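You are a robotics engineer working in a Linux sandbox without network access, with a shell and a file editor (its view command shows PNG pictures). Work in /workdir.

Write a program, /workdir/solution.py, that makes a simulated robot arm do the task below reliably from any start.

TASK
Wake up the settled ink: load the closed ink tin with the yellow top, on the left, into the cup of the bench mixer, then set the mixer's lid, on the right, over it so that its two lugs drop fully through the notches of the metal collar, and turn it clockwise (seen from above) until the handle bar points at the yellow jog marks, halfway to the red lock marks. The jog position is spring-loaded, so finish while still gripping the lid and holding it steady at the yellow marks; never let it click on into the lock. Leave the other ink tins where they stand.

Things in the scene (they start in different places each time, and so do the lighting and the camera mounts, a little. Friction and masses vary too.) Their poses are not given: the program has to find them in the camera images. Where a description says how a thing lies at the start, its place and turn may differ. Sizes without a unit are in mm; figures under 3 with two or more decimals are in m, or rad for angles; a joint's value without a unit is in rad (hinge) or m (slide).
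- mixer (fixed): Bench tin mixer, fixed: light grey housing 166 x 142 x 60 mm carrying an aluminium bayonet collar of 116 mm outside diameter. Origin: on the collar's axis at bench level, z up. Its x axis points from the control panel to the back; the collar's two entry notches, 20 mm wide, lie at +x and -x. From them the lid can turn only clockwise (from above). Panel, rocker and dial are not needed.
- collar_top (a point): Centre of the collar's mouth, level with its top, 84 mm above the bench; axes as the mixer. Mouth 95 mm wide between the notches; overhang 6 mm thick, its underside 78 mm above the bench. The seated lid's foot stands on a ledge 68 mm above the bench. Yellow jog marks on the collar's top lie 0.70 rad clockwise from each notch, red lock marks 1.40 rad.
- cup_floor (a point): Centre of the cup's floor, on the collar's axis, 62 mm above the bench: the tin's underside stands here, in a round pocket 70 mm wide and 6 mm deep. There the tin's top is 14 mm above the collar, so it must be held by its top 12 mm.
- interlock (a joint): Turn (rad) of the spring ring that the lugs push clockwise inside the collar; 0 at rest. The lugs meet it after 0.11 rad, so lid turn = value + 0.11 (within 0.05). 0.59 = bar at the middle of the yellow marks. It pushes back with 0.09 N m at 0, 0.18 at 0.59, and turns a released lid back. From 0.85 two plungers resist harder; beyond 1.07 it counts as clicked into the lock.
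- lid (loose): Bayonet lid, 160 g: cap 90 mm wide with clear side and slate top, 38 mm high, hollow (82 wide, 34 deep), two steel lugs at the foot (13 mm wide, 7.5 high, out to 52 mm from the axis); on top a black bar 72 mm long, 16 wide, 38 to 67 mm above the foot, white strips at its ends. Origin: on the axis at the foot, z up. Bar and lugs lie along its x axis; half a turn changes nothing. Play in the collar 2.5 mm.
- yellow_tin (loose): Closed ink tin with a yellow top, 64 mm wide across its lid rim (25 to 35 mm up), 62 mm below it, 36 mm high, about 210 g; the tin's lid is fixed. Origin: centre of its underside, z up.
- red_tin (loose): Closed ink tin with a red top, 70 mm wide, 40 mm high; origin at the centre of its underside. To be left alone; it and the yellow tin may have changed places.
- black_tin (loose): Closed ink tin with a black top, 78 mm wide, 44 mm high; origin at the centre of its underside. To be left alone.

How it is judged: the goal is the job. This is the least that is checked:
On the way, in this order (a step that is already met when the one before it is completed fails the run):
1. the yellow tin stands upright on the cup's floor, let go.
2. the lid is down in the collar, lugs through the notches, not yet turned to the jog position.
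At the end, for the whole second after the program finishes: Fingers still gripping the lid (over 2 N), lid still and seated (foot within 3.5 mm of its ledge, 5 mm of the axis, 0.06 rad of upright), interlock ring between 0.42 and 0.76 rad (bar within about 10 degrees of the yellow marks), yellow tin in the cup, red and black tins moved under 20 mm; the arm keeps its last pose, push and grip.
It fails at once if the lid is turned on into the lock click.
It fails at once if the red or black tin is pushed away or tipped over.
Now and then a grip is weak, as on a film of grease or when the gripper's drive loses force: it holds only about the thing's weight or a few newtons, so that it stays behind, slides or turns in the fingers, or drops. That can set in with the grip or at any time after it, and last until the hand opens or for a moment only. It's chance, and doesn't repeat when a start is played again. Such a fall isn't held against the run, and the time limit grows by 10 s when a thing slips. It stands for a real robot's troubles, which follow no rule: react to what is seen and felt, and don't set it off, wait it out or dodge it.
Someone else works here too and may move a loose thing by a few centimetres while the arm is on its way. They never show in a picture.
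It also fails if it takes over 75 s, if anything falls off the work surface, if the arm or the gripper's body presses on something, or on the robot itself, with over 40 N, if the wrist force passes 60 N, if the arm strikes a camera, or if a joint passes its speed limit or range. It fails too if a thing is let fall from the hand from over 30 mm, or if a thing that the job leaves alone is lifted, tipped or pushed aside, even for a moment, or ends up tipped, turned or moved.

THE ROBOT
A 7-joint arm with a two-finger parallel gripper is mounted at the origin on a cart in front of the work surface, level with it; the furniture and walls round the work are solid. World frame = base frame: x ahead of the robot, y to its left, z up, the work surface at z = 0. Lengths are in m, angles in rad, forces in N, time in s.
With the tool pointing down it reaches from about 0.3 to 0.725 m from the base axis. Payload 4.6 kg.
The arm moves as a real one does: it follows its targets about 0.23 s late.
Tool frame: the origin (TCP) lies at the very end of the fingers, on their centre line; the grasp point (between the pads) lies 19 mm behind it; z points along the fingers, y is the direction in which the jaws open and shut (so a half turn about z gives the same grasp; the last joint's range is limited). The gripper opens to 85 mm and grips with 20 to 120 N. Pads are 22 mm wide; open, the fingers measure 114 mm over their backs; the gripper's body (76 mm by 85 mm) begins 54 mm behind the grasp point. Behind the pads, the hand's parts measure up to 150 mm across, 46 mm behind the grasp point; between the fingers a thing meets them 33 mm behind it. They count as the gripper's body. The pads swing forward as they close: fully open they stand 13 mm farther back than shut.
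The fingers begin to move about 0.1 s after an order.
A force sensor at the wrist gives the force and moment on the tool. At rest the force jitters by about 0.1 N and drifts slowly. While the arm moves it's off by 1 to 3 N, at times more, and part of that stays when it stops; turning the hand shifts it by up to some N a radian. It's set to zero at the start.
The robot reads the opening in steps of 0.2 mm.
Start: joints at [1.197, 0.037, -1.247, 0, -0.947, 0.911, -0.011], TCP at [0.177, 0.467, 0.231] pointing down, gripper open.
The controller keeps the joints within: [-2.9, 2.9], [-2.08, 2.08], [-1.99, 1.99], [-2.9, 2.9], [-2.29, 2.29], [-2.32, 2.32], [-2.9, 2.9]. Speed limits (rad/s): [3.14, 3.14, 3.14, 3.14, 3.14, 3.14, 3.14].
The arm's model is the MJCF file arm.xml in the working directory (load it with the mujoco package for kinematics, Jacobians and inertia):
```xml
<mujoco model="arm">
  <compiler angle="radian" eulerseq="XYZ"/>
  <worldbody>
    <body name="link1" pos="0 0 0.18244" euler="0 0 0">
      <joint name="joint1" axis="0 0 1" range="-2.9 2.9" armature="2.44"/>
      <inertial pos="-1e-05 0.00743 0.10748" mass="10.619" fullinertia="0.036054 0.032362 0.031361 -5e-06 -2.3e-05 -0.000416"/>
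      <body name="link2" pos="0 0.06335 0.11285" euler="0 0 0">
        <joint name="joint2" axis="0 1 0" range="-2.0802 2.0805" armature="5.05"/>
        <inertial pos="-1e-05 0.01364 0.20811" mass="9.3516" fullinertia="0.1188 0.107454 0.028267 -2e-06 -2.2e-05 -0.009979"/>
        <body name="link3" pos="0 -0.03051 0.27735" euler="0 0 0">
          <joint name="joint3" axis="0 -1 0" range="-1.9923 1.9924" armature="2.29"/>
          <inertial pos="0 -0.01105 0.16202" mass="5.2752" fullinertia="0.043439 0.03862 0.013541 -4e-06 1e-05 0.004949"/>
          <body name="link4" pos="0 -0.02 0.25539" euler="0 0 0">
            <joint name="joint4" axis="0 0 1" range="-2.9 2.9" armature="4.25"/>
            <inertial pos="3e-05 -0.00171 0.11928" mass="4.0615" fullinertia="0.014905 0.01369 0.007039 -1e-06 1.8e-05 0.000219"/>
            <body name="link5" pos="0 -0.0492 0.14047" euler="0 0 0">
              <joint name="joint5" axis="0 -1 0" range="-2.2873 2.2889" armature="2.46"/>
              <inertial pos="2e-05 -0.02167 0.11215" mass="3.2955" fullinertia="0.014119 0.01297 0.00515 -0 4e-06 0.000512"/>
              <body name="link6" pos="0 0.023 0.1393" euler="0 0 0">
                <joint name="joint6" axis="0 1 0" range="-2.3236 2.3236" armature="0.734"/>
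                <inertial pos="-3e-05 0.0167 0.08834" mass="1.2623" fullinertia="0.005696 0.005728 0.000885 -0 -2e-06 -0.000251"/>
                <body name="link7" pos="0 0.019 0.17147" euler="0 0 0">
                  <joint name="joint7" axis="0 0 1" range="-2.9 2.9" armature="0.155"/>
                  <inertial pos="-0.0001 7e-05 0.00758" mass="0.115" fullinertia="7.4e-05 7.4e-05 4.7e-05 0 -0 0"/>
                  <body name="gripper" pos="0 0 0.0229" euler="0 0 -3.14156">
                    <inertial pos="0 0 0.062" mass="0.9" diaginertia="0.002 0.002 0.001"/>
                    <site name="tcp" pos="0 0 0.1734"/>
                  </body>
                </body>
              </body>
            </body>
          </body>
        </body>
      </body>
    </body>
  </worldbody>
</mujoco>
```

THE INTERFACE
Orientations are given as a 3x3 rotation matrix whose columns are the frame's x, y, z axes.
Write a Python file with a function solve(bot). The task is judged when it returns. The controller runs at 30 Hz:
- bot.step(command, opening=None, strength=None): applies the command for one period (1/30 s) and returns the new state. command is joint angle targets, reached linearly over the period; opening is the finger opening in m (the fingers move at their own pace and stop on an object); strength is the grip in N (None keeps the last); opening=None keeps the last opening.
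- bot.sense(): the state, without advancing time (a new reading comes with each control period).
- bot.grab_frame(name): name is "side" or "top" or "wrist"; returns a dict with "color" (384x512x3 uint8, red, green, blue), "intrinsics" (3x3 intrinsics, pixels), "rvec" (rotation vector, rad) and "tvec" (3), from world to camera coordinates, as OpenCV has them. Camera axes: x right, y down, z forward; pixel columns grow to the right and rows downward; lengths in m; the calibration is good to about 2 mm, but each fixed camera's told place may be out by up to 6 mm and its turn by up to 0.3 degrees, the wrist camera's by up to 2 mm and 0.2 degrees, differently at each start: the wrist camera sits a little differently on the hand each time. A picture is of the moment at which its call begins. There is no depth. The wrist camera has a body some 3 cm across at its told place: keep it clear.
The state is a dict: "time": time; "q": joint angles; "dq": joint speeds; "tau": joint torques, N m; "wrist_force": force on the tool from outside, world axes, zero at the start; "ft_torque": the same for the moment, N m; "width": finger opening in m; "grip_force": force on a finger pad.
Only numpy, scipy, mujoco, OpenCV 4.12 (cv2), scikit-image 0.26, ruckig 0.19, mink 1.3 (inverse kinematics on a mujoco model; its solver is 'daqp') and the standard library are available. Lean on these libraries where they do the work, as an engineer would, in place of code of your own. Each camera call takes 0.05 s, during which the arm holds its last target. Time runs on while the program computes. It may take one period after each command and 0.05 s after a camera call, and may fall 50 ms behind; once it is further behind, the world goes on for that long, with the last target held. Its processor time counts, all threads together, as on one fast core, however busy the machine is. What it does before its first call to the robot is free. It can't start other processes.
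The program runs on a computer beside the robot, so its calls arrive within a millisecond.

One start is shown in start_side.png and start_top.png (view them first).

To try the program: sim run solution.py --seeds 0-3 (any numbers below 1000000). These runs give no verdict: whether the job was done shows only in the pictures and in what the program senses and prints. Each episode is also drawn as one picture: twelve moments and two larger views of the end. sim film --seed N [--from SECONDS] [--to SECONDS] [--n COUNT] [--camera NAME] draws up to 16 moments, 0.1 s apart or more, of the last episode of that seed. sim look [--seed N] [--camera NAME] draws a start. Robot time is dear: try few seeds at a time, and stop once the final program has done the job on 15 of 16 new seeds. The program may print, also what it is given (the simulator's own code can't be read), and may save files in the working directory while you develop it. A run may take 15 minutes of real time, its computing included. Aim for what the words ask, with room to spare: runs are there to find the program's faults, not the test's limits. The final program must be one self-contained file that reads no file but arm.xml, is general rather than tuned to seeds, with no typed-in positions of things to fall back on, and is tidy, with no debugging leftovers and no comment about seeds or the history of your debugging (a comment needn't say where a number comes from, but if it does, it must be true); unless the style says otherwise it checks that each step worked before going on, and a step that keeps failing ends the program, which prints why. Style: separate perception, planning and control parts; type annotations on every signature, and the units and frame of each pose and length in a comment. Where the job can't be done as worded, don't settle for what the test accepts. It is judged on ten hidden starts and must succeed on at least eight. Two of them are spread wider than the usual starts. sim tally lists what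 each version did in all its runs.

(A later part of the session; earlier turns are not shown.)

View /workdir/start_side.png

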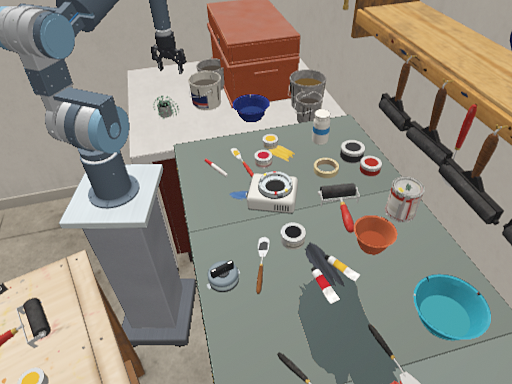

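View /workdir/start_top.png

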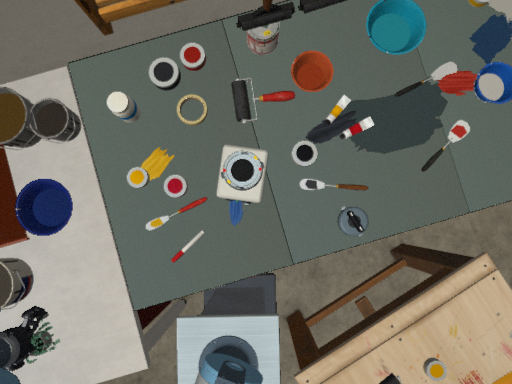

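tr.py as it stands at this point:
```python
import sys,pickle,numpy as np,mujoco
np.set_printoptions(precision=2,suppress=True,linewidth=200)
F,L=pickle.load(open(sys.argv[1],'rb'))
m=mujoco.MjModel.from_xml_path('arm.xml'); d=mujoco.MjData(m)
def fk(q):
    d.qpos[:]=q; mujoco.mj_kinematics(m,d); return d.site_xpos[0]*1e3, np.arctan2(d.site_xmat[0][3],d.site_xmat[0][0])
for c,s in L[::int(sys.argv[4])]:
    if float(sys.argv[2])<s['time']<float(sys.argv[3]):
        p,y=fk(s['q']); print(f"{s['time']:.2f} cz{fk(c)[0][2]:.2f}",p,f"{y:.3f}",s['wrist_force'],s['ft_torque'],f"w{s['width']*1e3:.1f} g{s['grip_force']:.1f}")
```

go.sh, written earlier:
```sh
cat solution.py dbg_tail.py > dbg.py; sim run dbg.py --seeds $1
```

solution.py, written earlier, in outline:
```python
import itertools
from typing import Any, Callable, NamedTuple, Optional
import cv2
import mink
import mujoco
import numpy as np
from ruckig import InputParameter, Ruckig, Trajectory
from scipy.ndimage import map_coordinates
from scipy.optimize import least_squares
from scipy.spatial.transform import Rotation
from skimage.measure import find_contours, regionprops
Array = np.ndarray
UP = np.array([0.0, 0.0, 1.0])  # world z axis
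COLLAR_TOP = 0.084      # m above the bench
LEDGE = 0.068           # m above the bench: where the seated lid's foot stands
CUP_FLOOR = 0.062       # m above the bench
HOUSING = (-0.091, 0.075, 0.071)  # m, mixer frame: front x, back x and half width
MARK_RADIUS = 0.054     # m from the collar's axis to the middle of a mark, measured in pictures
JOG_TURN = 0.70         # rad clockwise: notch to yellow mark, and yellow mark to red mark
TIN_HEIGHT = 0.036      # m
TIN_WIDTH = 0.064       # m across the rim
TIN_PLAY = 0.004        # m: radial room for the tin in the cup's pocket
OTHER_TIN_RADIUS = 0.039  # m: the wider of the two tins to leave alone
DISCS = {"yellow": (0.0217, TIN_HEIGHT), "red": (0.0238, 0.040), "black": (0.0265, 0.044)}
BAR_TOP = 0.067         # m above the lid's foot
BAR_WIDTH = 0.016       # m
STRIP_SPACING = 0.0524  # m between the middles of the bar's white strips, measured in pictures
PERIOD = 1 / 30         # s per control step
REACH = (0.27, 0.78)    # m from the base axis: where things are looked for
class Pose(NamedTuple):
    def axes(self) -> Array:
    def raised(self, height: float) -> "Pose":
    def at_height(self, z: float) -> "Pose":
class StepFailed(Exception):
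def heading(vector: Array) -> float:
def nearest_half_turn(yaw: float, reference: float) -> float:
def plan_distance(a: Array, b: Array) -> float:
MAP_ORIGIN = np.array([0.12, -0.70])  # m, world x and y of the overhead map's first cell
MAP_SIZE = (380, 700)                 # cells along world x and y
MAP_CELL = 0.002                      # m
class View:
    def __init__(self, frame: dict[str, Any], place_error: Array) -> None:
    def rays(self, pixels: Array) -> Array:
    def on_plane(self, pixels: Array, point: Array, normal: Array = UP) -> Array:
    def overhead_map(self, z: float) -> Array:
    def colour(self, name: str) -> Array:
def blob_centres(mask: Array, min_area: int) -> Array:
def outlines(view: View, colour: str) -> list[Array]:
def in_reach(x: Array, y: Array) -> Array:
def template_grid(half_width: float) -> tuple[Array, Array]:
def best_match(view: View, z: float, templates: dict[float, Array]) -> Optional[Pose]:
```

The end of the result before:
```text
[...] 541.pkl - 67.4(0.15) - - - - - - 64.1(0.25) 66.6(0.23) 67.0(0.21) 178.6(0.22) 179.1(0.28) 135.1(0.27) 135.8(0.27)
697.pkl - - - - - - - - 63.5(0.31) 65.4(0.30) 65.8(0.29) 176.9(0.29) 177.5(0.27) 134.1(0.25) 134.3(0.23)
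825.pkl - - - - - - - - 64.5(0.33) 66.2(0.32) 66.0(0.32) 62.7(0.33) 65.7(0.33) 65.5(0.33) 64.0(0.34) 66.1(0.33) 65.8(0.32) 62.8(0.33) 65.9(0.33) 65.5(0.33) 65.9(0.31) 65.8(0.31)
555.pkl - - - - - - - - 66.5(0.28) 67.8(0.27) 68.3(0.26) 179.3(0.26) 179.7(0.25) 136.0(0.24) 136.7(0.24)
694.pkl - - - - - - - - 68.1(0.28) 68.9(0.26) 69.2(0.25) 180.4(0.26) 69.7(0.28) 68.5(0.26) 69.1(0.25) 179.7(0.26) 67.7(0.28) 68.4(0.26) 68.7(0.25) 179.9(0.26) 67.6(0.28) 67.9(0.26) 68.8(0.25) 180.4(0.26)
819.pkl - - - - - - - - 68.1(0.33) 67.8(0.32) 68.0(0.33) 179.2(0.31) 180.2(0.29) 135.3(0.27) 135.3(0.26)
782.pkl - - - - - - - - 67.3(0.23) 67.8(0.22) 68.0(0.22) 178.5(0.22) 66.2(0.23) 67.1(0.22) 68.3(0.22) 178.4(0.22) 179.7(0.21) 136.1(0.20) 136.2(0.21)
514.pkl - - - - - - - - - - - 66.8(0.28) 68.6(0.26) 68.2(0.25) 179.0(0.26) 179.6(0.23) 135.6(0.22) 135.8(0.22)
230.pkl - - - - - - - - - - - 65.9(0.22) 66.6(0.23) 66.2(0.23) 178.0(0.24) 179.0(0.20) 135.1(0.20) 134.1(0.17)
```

```bash
cd /workdir; bash go.sh 5-6 > o.txt; grep -v "measure_.*\] y" o.txt
cat > inj_tail.py <<'E'

_J=[]; _oi=Job.__init__
def _ni(s,b): _oi(s,b); _J.append(s)
Job.__init__=_ni
_os=_B.step; _S={'n':0,'todo':list(FAULTS)}
def _ns(s,*a):
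    j=_J[0]; st=j.arm.state
    if _S['n']:
        _S['n']-=1
        if len(a)>1: _S['n']=0
        elif _S['n']==0: return _os(s,a[0],0.0)
    elif _S['todo'] and j.collar is not None and st['grip_force']>30:
        k,d=_S['todo'][0]; h=j.arm.pose(); r=plan_distance(h.pos,j.collar.pos)
        if (k=='tin' and st['width']>.05 and r<d) or (k=='lid' and st['width']<.03 and r<d) or (k=='turn' and st['width']<.03 and r<.004 and h.pos[2]<.115 and nearest_half_turn(j.collar.yaw,h.yaw)-h.yaw>d):
            _S['todo'].pop(0); _S['n']=6; print('INJECT',k,st['time']); return _os(s,a[0],st['width']+.008)
    return _os(s,*a)
_B.step=_ns
E
cat > inj.sh <<'E'
(cat solution.py dbg_tail.py; echo "FAULTS=$2"; cat inj_tail.py) > inj.py; sim run inj.py --seeds $1
E
bash inj.sh 11 "[('tin',0.06),('turn',0.4)]"; bash inj.sh 12 "[('tin',0.22),('lid',0.06)]"
```

```text
seed 5: ran (44.44 s, 0.07 s of it while the program computed)
  peaks (forces smoothed over 0.04 s; joint_speed as a share of its limit): {'wrist_N': 20.54, 'joint_speed': 0.57}
  printed:
    [28.0 s] fit and turn the lid: the lid slipped out of the fingers
    [43.1 s] the tin is loaded and the lid is held at the jog marks
    Pose(pos=array([0.633 , 0.0766, 0.084 ]), yaw=-0.1592425562315688, pitch=0.0) [ 0.0005 -0.0006 -0.001 ]
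    d/r2168174_825.pkl
seed 6: ran (38.59 s, 0.07 s of it while the program computed)
  peaks (forces smoothed over 0.04 s; joint_speed as a share of its limit): {'wrist_N': 20.17, 'joint_speed': 0.57}
  printed:
    [37.3 s] the tin is loaded and the lid is held at the jog marks
    Pose(pos=array([ 0.6094, -0.1449,  0.084 ]), yaw=-0.09328829636122093, pitch=0.0) [-0.001  -0.0007  0.0015]
    d/r2167889_694.pkl
seed 5 drawn, picture: /workdir/pics/film_14_5.png
seed 6 drawn, picture: /workdir/pics/film_14_6.png
2 run
seed 11: ran (57.63 s, 0.08 s of it while the program computed)
  peaks (forces smoothed over 0.04 s; joint_speed as a share of its limit): {'wrist_N': 24.92, 'joint_speed': 0.69}
  printed:
      7.4 measure_tin [507.9 257.7  35.1] y2.346 p0.012 | hand [500.2 255.6 165.1] -0.647 w85.0 g0 fz-0.0 mz0.01
      8.7 measure_tin [508.3 258.   35.9] y0.569 p0.002 | hand [508.  257.8  51.8] -0.646 w85.0 g0 fz-0.0 mz0.01
      10.2 measure_tin [508.5 258.1  36.1] y0.585 p0.003 | hand [508.3 258.   19.7] -0.646 w85.0 g0 fz0.7 mz0.02
      12.0 measure_tin [508.2 258.  132.4] y2.412 p0.014 | hand [508.2 257.9 116.3] -0.646 w61.5 g66 fz-1.8 mz0.02
    INJECT tin 13.5667
    [15.3 s] load the tin: the yellow tin slipped out of the fingers
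      17.3 measure_tin [470.1 -63.6 100.7] y-1.644 p0.109 | hand [469.7 -67.4 165. ] -1.192 w85.0 g0 fz-0.1 mz0.01
      18.7 measure_tin [470.3 -63.6 101.1] y-1.609 p0.118 | hand [469.8 -67.4 135.7] -1.642 w85.0 g0 fz0.4 mz0.01
      20.9 measure_tin [470.6 -63.7 101.5] y-1.633 p0.124 | hand [470.4 -61.6  84.7] -1.609 w85.0 g0 fz0.8 mz-0.00
      22.6 measure_tin [470.6 -61.6 133.1] y-1.736 p0.006 | hand [470.4 -61.5 116.6] -1.609 w61.0 g65 fz-2.0 mz0.01
      23.2 measure_tin [469.9 -67.3 133.5] y-1.791 p0.005 | hand [469.7 -67.3 117.1] -1.609 w61.0 g65 fz-2.2 mz-0.00
      28.5 measure_tin [469.6 -67.3  97.8] y0.252 p0.007 | hand [469.6 -67.7 132.5] -1.609 w85.0 g0 fz0.5 mz-0.00
      31.0 measure_lid [ 407.9 -211.4   66.9] y-0.184 p0.000 | hand [ 400.  -211.9  165.1] -0.175 w85.0 g0 fz0.4 mz0.01
      32.3 measure_lid [ 408.  -211.6   67.7] y-0.182 p0.000 | hand [ 407.9 -211.5   82.7] -0.184 w50.0 g0 fz0.3 mz0.01
      34.0 measure_lid [ 408.1 -211.6   68. ] y-0.182 p0.000 | hand [ 408.  -211.5   44.7] -0.182 w50.0 g0 fz0.4 mz0.01
      35.9 measure_lid [ 408.  -211.4  178.9] y-0.181 p0.000 | hand [ 407.9 -211.6  155.5] -0.182 w14.5 g78 fz-1.1 mz0.02
      37.5 measure_lid [469.7 -67.9 179.8] y-0.336 p0.000 | hand [469.5 -68.  156. ] -0.337 w14.5 g78 fz-1.2 mz0.01
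      41.5 measure_lid [469.9 -67.8 136.2] y-0.338 p0.000 | hand [469.5 -67.9 112.2] -0.339 w14.5 g79 fz5.8 mz0.03
      41.5 measure_lid [469.9 -67.8 136.2] y-0.338 p0.000 | hand [469.5 -67.9 112.2] -0.339 w14.5 g79 fz5.8 mz0.03
    INJECT turn 42.6833
    [45.4 s] fit and turn the lid: the lid did not stay seated and firmly gripped for the turn
      46.5 measure_lid [467.8 -67.1 135.5] y-0.355 p0.000 | hand [470.1 -68.  164.9] -0.341 w85.0 g0 fz0.1 mz0.02
      47.2 measure_lid [467.6 -67.  134.7] y-0.350 p0.000 | hand [468.  -67.2 170. ] -0.354 w50.0 g0 fz0.1 mz0.01
      48.4 triangulate_lid [468.2 -67.6 136. ] y-0.350 p0.027 | hand [411.8 -46.4 180.4] -0.355 w50.0 g0 fz0.7 mz0.01
      52.0 measure_lid [468.1 -67.2 135.7] y-0.348 p0.000 | hand [468.2 -67.6 113.6] -0.350 w50.0 g0 fz-0.3 mz0.01
      54.2 measure_lid [467.7 -67.2 135.4] y-0.350 p0.000 | hand [468.1 -67.6 113.3] -0.350 w14.4 g79 fz2.3 mz0.03
      56.2 measure_lid [469.7 -67.7 135.8] y-1.032 p0.000 | hand [469.7 -68.  113.3] -1.036 w14.4 g78 fz-0.4 mz0.19
    [56.3 s] the tin is loaded and the lid is held at the jog marks
    Pose(pos=array([ 0.4697, -0.0677,  0.084 ]), yaw=-0.3371259969396294, pitch=0.0) [-0.0026 -0.0009 -0.0005]
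    d/r2168851_383.pkl
seed 11 drawn, picture: /workdir/pics/film_15_11.png
1 run
seed 12: ran (41.12 s, 0.08 s of it while the program computed)
  peaks (forces smoothed over 0.04 s; joint_speed as a share of its limit): {'wrist_N': 20.73, 'joint_speed': 0.57}
  printed:
      7.1 measure_tin [597.7 131.8  34.5] y1.727 p0.019 | hand [598.6 135.  165.1] -1.127 w85.0 g0 fz0.5 mz0.04
      8.5 measure_tin [597.8 131.6  35.7] y2.150 p0.006 | hand [597.9 131.9  51.7] -1.128 w85.0 g0 fz-0.2 mz0.04
      10.0 measure_tin [597.9 131.6  35.9] y-3.008 p0.000 | hand [597.8 131.6  19.7] -1.128 w85.0 g0 fz0.1 mz0.04
    INJECT tin 10.3833
      12.2 measure_tin [597.5 131.4 132.3] y-0.893 p0.005 | hand [597.7 131.6 116.2] -1.127 w61.7 g66 fz-2.9 mz0.03
      13.7 measure_tin [567.1 -14.8 133.1] y-0.921 p0.005 | hand [567.3 -14.6 117. ] -1.127 w61.7 g66 fz-2.8 mz0.03
      19.1 measure_tin [567.3 -15.   97.6] y1.916 p0.006 | hand [567.2 -14.9 132.3] -1.127 w85.0 g0 fz0.2 mz0.03
      21.4 measure_lid [ 410.2 -256.1   68. ] y-1.551 p0.000 | hand [ 410.4 -249.5  165. ] -1.570 w85.0 g0 fz0.2 mz0.06
      22.7 measure_lid [ 410.4 -256.    67.5] y-1.558 p0.000 | hand [ 410.4 -256.1   82.6] -1.551 w50.0 g0 fz-0.0 mz0.03
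      24.4 measure_lid [ 410.2 -256.    67.6] y-1.557 p0.000 | hand [ 410.3 -256.2   44.7] -1.558 w50.0 g0 fz0.2 mz0.04
      26.3 measure_lid [ 410.  -255.9  178.9] y-1.556 p0.000 | hand [ 410.3 -256.   155.3] -1.558 w14.5 g78 fz-1.5 mz0.03
    INJECT lid 27.6667
    [29.1 s] fit and turn the lid: the lid slipped out of the fingers
      29.8 measure_lid [567.1 -17.4 133.9] y-0.201 p0.000 | hand [567.2 -15.2 164.5] -0.232 w84.5 g0 fz-0.0 mz0.02
      30.6 measure_lid [567.  -17.3 133.8] y-0.201 p0.000 | hand [567.1 -17.3 168.8] -0.202 w50.0 g0 fz-0.3 mz0.02
      31.9 triangulate_lid [567.8 -17.8 136. ] y-0.203 p-0.019 | hand [508.6  -5.6 178.9] -0.201 w50.0 g0 fz0.3 mz0.01
      35.4 measure_lid [567.2 -17.6 135. ] y-0.203 p0.000 | hand [567.8 -17.7 113.6] -0.203 w50.0 g0 fz-0.0 mz0.01
      37.6 measure_lid [567.6 -18.  135.4] y-0.206 p0.000 | hand [568.  -17.7 113.3] -0.204 w14.4 g79 fz6.4 mz-0.03
      39.7 measure_lid [567.  -14.9 134.7] y-0.927 p0.000 | hand [567.6 -15.3 113.4] -0.929 w14.4 g78 fz-1.0 mz0.22
    [39.8 s] the tin is loaded and the lid is held at the jog marks
    Pose(pos=array([ 0.5672, -0.0152,  0.084 ]), yaw=-0.23243933401502415, pitch=0.0) [-0.0002  0.0002  0.0014]
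    d/r2169328_73.pkl
seed 12 drawn, picture: /workdir/pics/film_16_12.png
1 run
```

```bash
cd /workdir; bash inj.sh 13 "[('tin',0.135)]"; bash inj.sh 14 "[('lid',0.115)]"
```

```text
seed 13: ran (21.32 s, 0.29 s of it while the program computed)
  peaks (forces smoothed over 0.04 s; joint_speed as a share of its limit): {'wrist_N': 24.03, 'joint_speed': 0.57}; upsets: ['yellow_tin was moved 32 mm at 1.5 s']
  printed:
      7.4 measure_tin [549.7 147.8  33.8] y1.368 p0.017 | hand [576.2 177.2 165.1] -1.051 w85.0 g0 fz0.3 mz-0.11
      8.8 measure_tin [550.7 148.1  35.8] y1.698 p0.007 | hand [549.9 148.   51.6] -1.051 w85.0 g0 fz0.1 mz-0.10
      10.3 measure_tin [550.8 148.1  36. ] y1.222 p0.005 | hand [550.7 148.   19.7] -1.051 w85.0 g0 fz0.0 mz-0.11
      12.1 measure_tin [550.7 148.1 132.3] y0.824 p0.002 | hand [550.6 148.1 116.3] -1.051 w61.5 g66 fz-2.8 mz-0.11
    INJECT tin 12.925
    [14.6 s] load the tin: the yellow tin slipped out of the fingers
      15.7 measure_tin None | hand [526.7 -69.7 164.5] -1.051 w85.0 g0 fz-0.1 mz-0.10
      17.0 measure_tin None | hand [526.7 -69.1 254.5] -1.051 w85.0 g0 fz0.2 mz-0.11
    [19.7 s] load the tin: the yellow tin is nowhere to be seen top side up
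    [19.7 s] load the tin: the yellow tin is nowhere to be seen top side up
    [19.7 s] load the tin: the yellow tin is nowhere to be seen top side up
    [19.7 s] stopping: could not load the tin in 4 attempts
    Pose(pos=array([ 0.5264, -0.0721,  0.084 ]), yaw=-0.174019157355927, pitch=0.0) [-0.0008 -0.0012  0.0008]
    d/r2172055_279.pkl
seed 13 drawn, picture: /workdir/pics/film_17_13.png
1 run
seed 14: ran (53.45 s, 0.08 s of it while the program computed)
  peaks (forces smoothed over 0.04 s; joint_speed as a share of its limit): {'wrist_N': 45.28, 'joint_speed': 0.57}
  printed:
      7.7 measure_tin [671.8 246.6  34. ] y2.703 p0.008 | hand [668.3 253.  165.1] -0.634 w85.0 g0 fz-0.2 mz0.01
      9.1 measure_tin [672.  246.4  35.9] y2.172 p0.004 | hand [671.9 246.7  51.6] -0.634 w85.0 g0 fz-0.4 mz0.01
      10.6 measure_tin [672.  246.3  36.1] y2.510 p0.001 | hand [672.  246.4  19.7] -0.634 w85.0 g0 fz0.2 mz-0.00
      12.4 measure_tin [671.7 246.2 132.4] y2.175 p0.006 | hand [671.8 246.4 116.3] -0.634 w61.4 g65 fz-2.1 mz0.00
      14.7 measure_tin [565.5 -81.3 133.1] y2.384 p0.006 | hand [565.6 -81.1 117. ] -0.634 w61.4 g65 fz-2.1 mz0.01
      19.9 measure_tin [565.4 -81.9  97.6] y2.077 p0.007 | hand [565.3 -81.9 132.3] -0.634 w85.0 g0 fz-0.2 mz0.01
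      22.4 measure_lid None | hand [ 540.1 -391.4  165.1] -1.744 w85.0 g0 fz0.1 mz0.01
      23.7 measure_lid [ 486.6 -244.    52.6] y-2.712 p0.000 | hand [ 540.  -391.9  254.6] -1.745 w85.0 g0 fz-0.4 mz0.01
      26.1 measure_lid [ 486.5 -254.1   67.6] y0.428 p0.000 | hand [ 486.7 -244.2   87.8] 0.428 w50.0 g0 fz-0.1 mz-0.01
      27.0 measure_lid [ 486.3 -254.3   66.4] y0.430 p0.000 | hand [ 486.5 -253.8  101.7] 0.428 w50.0 g0 fz-0.2 mz0.00
      29.4 measure_lid [ 486.6 -254.5   67.5] y0.424 p0.000 | hand [ 486.3 -254.3   44.7] 0.430 w50.0 g0 fz-0.2 mz-0.00
      31.2 measure_lid [ 486.4 -254.3  178.4] y0.430 p0.000 | hand [ 486.2 -254.2  155.3] 0.430 w14.5 g78 fz-2.0 mz0.00
    INJECT lid 32.0
    [33.4 s] fit and turn the lid: the lid slipped out of the fingers
      34.4 measure_lid [ 550.  -110.2  144.5] y0.318 p0.000 | hand [567.2 -84.6 164.9] 0.245 w85.0 g0 fz0.2 mz-0.00
      35.5 measure_lid [ 553.7 -108.   148. ] y0.325 p0.000 | hand [ 550.1 -110.   179.4] 0.317 w50.0 g0 fz0.1 mz0.01
      36.7 triangulate_lid [ 557.8 -107.3  158.5] y0.322 p-0.116 | hand [ 493.3 -128.9  189.4] 0.318 w50.0 g0 fz-0.3 mz-0.01
      39.0 measure_lid [ 554.8 -107.5  148.4] y0.324 p0.000 | hand [ 553.6 -108.5  193. ] 0.322 w50.0 g0 fz-0.4 mz0.00
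      40.2 triangulate_lid [ 557.7 -107.2  158.4] y0.319 p-0.116 | hand [ 496.8 -127.6  196.2] 0.322 w50.0 g0 fz-0.2 mz-0.01
      43.8 measure_lid [ 553.5 -108.2  148.8] y0.328 p0.000 | hand [ 560.1 -106.4  136.3] 0.319 w50.0 g0 fz-0.3 mz-0.00
      45.5 measure_lid [ 560.7 -106.7  178.2] y0.319 p0.000 | hand [ 560.2 -106.3  155.8] 0.319 w14.7 g76 fz-1.7 mz-0.00
      46.5 measure_lid [565.7 -82.6 178.4] y0.245 p0.000 | hand [565.3 -82.2 156. ] 0.245 w14.7 g76 fz-2.1 mz-0.00
      50.0 measure_lid [564.9 -81.7 136.8] y0.245 p0.000 | hand [564.9 -81.5 115.3] 0.246 w14.4 g79 fz8.8 mz-0.01
      50.0 measure_lid [564.9 -81.7 136.8] y0.245 p0.000 | hand [564.9 -81.5 115.3] 0.246 w14.4 g79 fz8.8 mz-0.01
      52.1 measure_lid [565.6 -82.  137.2] y-0.447 p0.000 | hand [565.3 -81.6 115.2] -0.451 w14.4 g78 fz6.8 mz0.27
    [52.1 s] the tin is loaded and the lid is held at the jog marks
    Pose(pos=array([ 0.5653, -0.0819,  0.084 ]), yaw=0.24493011632348538, pitch=0.0) [-0.0017 -0.0005  0.0003]
    d/r2172688_436.pkl
seed 14 drawn, picture: /workdir/pics/film_18_14.png
1 run
```

```bash
cd /workdir; cat > t5.py <<'E'
import pickle,cv2,numpy as np
A,_=pickle.load(open('d/r2172055_279.pkl','rb'));B,L=pickle.load(open('d/r2172688_436.pkl','rb'))
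s=[f for t,n,f in A if 15<t<19.7][:3]+[B[0][2]]+[f for t,n,f in B if 22<t<24 or 34<t<35 or 46<t<47 or t>51]
I=[f['color'][...,::-1] for f in s]
cv2.imwrite('m.png',np.vstack([np.hstack(I[k:k+3]) for k in (0,3,6)]))
print([(round(s['time'],2),s['wrist_force'].round().tolist()) for c,s in L if np.linalg.norm(s['wrist_force'])>26])
E
python t5.py; sim film --seed 13 --from 12.9 --to 14.4 --n 12 --camera side
```

View /workdir/m.png

```text
[(32.33, [-2.0, -10.0, 24.0]), (32.37, [-2.0, -12.0, 33.0]), (32.4, [-3.0, -10.0, 35.0]), (32.43, [-6.0, -8.0, 38.0]), (32.47, [-8.0, -8.0, 43.0]), (32.5, [-9.0, -11.0, 45.0]), (32.53, [-3.0, -7.0, 41.0]), (32.57, [-4.0, -9.0, 41.0]), (32.6, [-2.0, -7.0, 41.0]), (32.63, [-3.0, -8.0, 42.0]), (32.67, [-3.0, -8.0, 42.0]), (32.7, [-2.0, -8.0, 41.0]), (32.73, [-2.0, -8.0, 40.0]), (32.77, [-2.0, -5.0, 40.0]), (32.8, [-0.0, -2.0, 40.0]), (32.83, [-0.0, -2.0, 39.0]), (32.87, [-0.0, -3.0, 39.0]), (32.9, [-0.0, -3.0, 39.0]), (32.93, [3.0, 6.0, 43.0]), (32.97, [2.0, 6.0, 40.0]), (33.0, [3.0, 9.0, 38.0]), (33.03, [8.0, 12.0, 30.0]), (33.07, [9.0, 13.0, 25.0])]
picture: /workdir/pics/part_0_13.png
```

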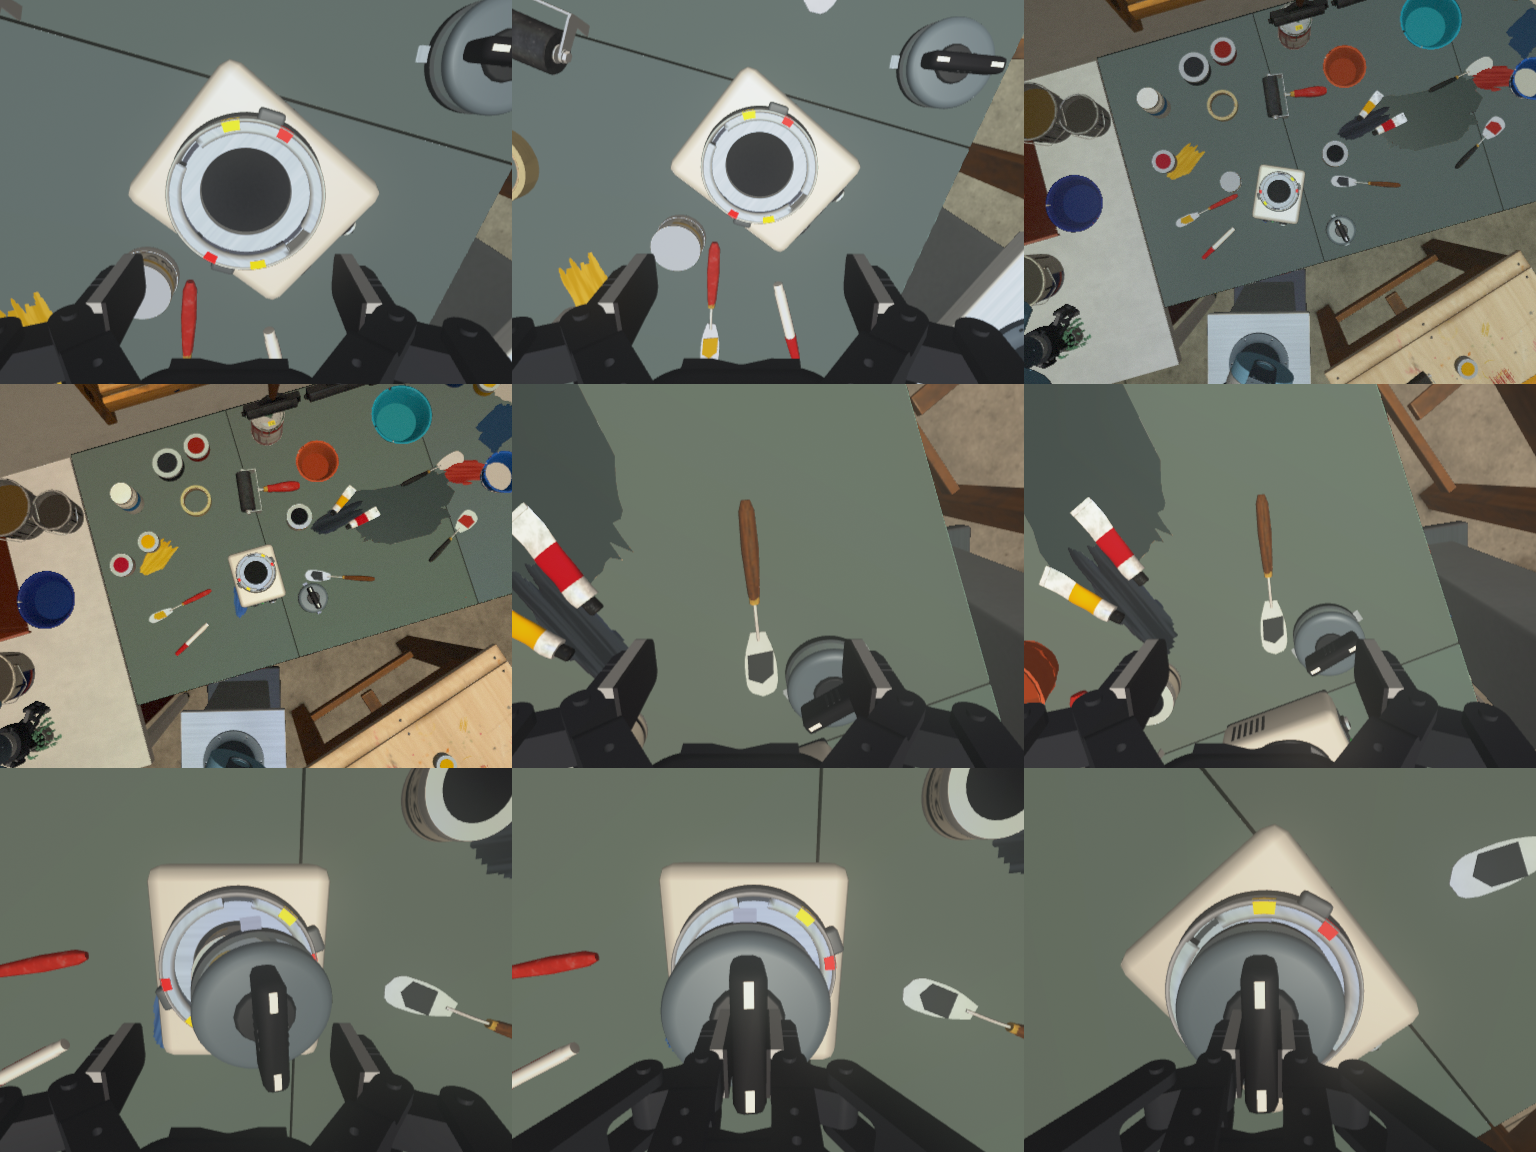

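```bash
cd /workdir; cat > t5.py <<'E'
import pickle,cv2,numpy as np
B,L=pickle.load(open('d/r2172688_436.pkl','rb'))
s=[f for t,n,f in B if 19<t<20.5 or 34<t<35 or 36<t<37 or 45<t<47 or t>51]
I=[cv2.resize(f['color'][0:340,90:400,::-1],None,fx=1.7,fy=1.7,interpolation=cv2.INTER_CUBIC) for f in s]
cv2.imwrite('m.png',np.vstack([np.hstack(I[k:k+3]) for k in (0,3)]))
E
python t5.py; python tr.py d/r2172688_436.pkl 48.9 52.2 4; for s in $(seq 100 139); do sim look --seed $s --camera top; done | tail -1
```

View /workdir/m.png

```text
48.97 cz119.27 [565.22 -81.59 122.14] 0.246 [ 1.43 -4.85  2.93] [-1.04 -0.27  0.01] w14.4 g79.6
49.10 cz117.67 [565.47 -81.7  120.76] 0.246 [ 2.57 -6.1  -1.29] [-1.39 -0.55 -0.01] w14.4 g78.2
49.23 cz116.07 [565.08 -81.59 118.77] 0.246 [ 2.13 -3.39 -1.09] [-0.9  -0.48 -0.01] w14.4 g77.8
49.37 cz114.47 [564.98 -81.58 117.14] 0.246 [ 2.14 -3.5  -1.34] [-0.89 -0.52  0.  ] w14.4 g77.8
49.50 cz114.11 [564.9  -81.57 115.58] 0.246 [ 2.35 -3.24 -0.7 ] [-0.83 -0.51  0.  ] w14.4 g77.9
49.63 cz115.39 [564.92 -81.54 115.32] 0.246 [-0.25  1.12  8.95] [-0.21 -0.07 -0.  ] w14.4 g79.0
49.77 cz115.39 [564.92 -81.54 115.33] 0.246 [-0.43  0.93  8.95] [-0.2  -0.06 -0.  ] w14.4 g79.0
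49.90 cz115.39 [564.92 -81.54 115.33] 0.246 [-0.45  1.1   8.94] [-0.2  -0.06 -0.01] w14.4 g79.0
50.13 cz115.39 [564.92 -81.54 115.33] 0.246 [-0.49  1.01  8.9 ] [-0.21 -0.07 -0.01] w14.4 g79.0
50.27 cz115.40 [564.92 -81.55 115.32] 0.245 [-0.29  1.15  8.52] [-0.19 -0.08  0.02] w14.4 g78.9
50.40 cz115.42 [565.   -81.53 115.34] 0.225 [2.03 0.91 6.17] [-0.25 -0.53  0.08] w14.4 g78.6
50.53 cz115.45 [565.01 -81.53 115.33] 0.174 [ 1.06 -1.35  5.17] [-0.68 -0.43  0.18] w14.4 g78.4
50.67 cz115.47 [565.03 -81.53 115.28] 0.106 [ 1.7  -1.94  6.21] [-0.82 -0.43  0.17] w14.4 g78.5
50.80 cz115.49 [565.09 -81.55 115.26] 0.030 [ 1.12 -1.77  6.98] [-0.91 -0.4   0.2 ] w14.4 g78.5
50.93 cz115.52 [565.16 -81.56 115.25] -0.048 [ 0.65 -2.12  6.25] [-1.02 -0.29  0.21] w14.4 g78.5
51.07 cz115.54 [565.21 -81.57 115.24] -0.128 [ 0.91 -2.4   6.91] [-1.09 -0.21  0.23] w14.4 g78.4
51.20 cz115.56 [565.27 -81.59 115.24] -0.207 [ 0.06 -2.83  6.86] [-1.15 -0.1   0.25] w14.4 g78.5
51.33 cz115.58 [565.33 -81.59 115.24] -0.287 [ 0.17 -3.35  7.24] [-1.21  0.01  0.25] w14.4 g78.5
51.47 cz115.59 [565.33 -81.6  115.23] -0.364 [ 0.05 -3.58  6.89] [-1.27  0.08  0.25] w14.4 g78.4
51.60 cz115.59 [565.34 -81.6  115.23] -0.415 [-0.51 -3.86  6.52] [-1.3   0.17  0.24] w14.4 g78.5
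51.73 cz115.59 [565.34 -81.6  115.23] -0.439 [-0.65 -3.14  7.17] [-1.27  0.19  0.25] w14.4 g78.5
51.87 cz115.59 [565.35 -81.6  115.23] -0.448 [-0.08 -3.38  7.24] [-1.28  0.19  0.26] w14.4 g78.5
52.00 cz115.59 [565.34 -81.6  115.23] -0.451 [-0.07 -2.94  6.81] [-1.28  0.16  0.27] w14.4 g78.5
picture: /workdir/pics/look_46.png
```

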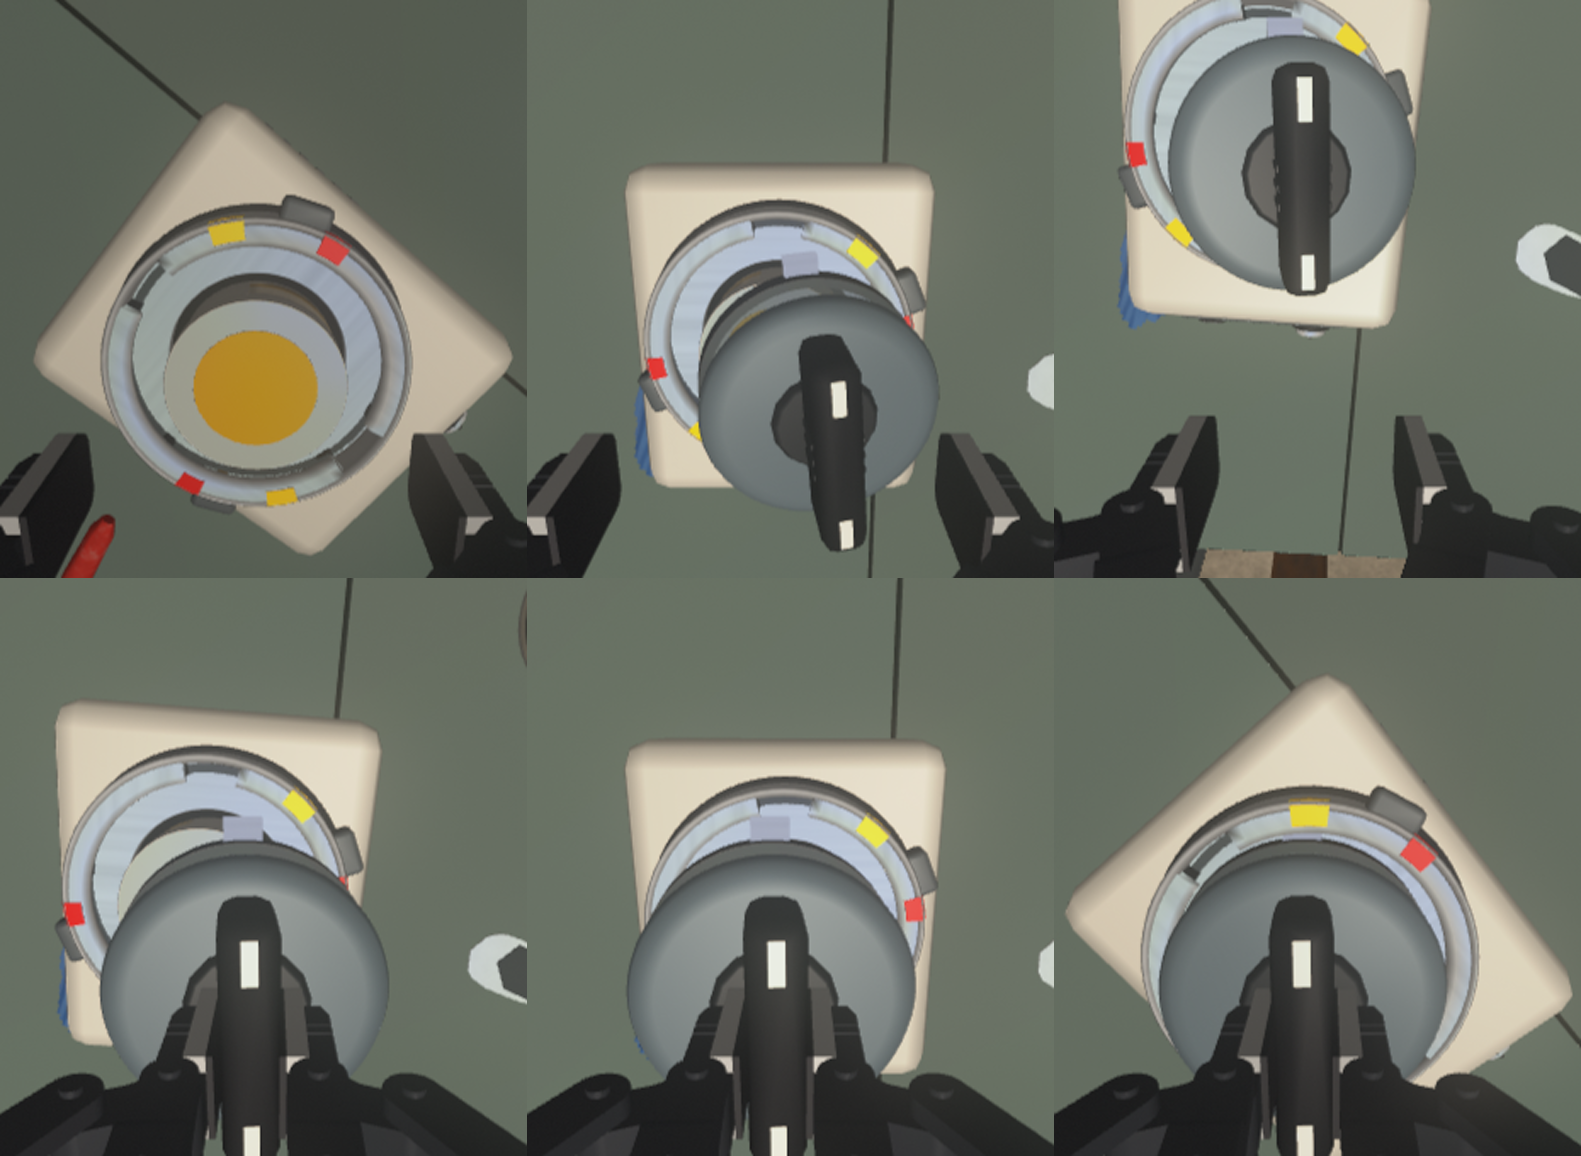

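```bash
cd /workdir; cat > t6.py <<'E'
from solution import *
import solution as S,pickle,glob
fr=[];seen=set()
for n in sorted(glob.glob('d/r*.pkl')):
    k=n.split('_')[1]
    if k not in seen: seen.add(k); fr.append(pickle.load(open(n,'rb'))[0][0][2])
for i in range(7,47): fr.append(dict(fr[0],color=cv2.imread(f'pics/look_{i}.png')[...,::-1].copy()))
pickle.dump(fr,open('d/tops.pkl','wb'))
def score(v,half,chan,prod):
    if chan=='max': v.grey=v.rgb.max(2).astype(np.float32)
    pic=v.overhead_map(BAR_TOP); x,y=template_grid(half); best=None
    for yaw in np.linspace(0,np.pi,18,endpoint=False):
        al=np.abs(x*np.cos(yaw)+y*np.sin(yaw)); ac=np.abs(y*np.cos(yaw)-x*np.sin(yaw))
        sh=np.where(np.hypot(x,y)<.018,.3,.55); sh[(al<.036)&(ac<.008)]=.12; sh[(abs(al-.0262)<.006)&(ac<.0023)]=prod
        s=cv2.matchTemplate(pic,cv2.GaussianBlur(sh.astype(np.float32),(0,0),.8),cv2.TM_CCOEFF_NORMED)
        best=s if best is None else np.maximum(best,s)
    X=MAP_ORIGIN[0]+(np.arange(s.shape[1])+len(sh)//2)*MAP_CELL;Y=MAP_ORIGIN[1]+(np.arange(s.shape[0])+len(sh)//2)*MAP_CELL
    best=best*in_reach(X[None],Y[:,None]); _,a,_,p=cv2.minMaxLoc(best); cv2.circle(best,p,20,0,-1); _,b,_,q=cv2.minMaxLoc(best)
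    return a,b,X[p[0]],Y[p[1]],X[q[0]],Y[q[1]]
np.set_printoptions(precision=2,suppress=True)
for cfg in [(.036,'g',1),(.036,'max',1),(.030,'max',1),(.036,'max',1.5),(.030,'max',1.5),(.044,'max',1.5)]:
    R=np.array([score(View(f,np.zeros(3)),*cfg) for f in fr]); m=R[:,0]-R[:,1]
    print(cfg,R[:,0].min().round(2),R[:,1].max().round(2),np.sort(m)[:5],R[m.argmin()])
E
python t6.py
```

```text
(0.036, 'g', 1) 0.73 0.78 [0.   0.01 0.01 0.01 0.01] [ 0.74  0.74  0.47 -0.26  0.54 -0.4 ]
(0.036, 'max', 1) 0.65 0.73 [0.02 0.03 0.03 0.06 0.07] [ 0.65  0.63  0.45 -0.34  0.16 -0.56]
(0.03, 'max', 1) 0.74 0.71 [0.07 0.08 0.09 0.1  0.1 ] [ 0.76  0.68  0.42 -0.38  0.15 -0.57]
(0.036, 'max', 1.5) 0.58 0.63 [0.01 0.07 0.08 0.08 0.11] [ 0.58  0.57  0.45 -0.33  0.54 -0.35]
(0.03, 'max', 1.5) 0.68 0.68 [0.07 0.09 0.11 0.11 0.11] [ 0.68  0.61  0.45 -0.33  0.54 -0.35]
(0.044, 'max', 1.5) 0.49 0.59 [0.   0.01 0.01 0.02 0.02] [ 0.5   0.5   0.18  0.24  0.42 -0.38]
```

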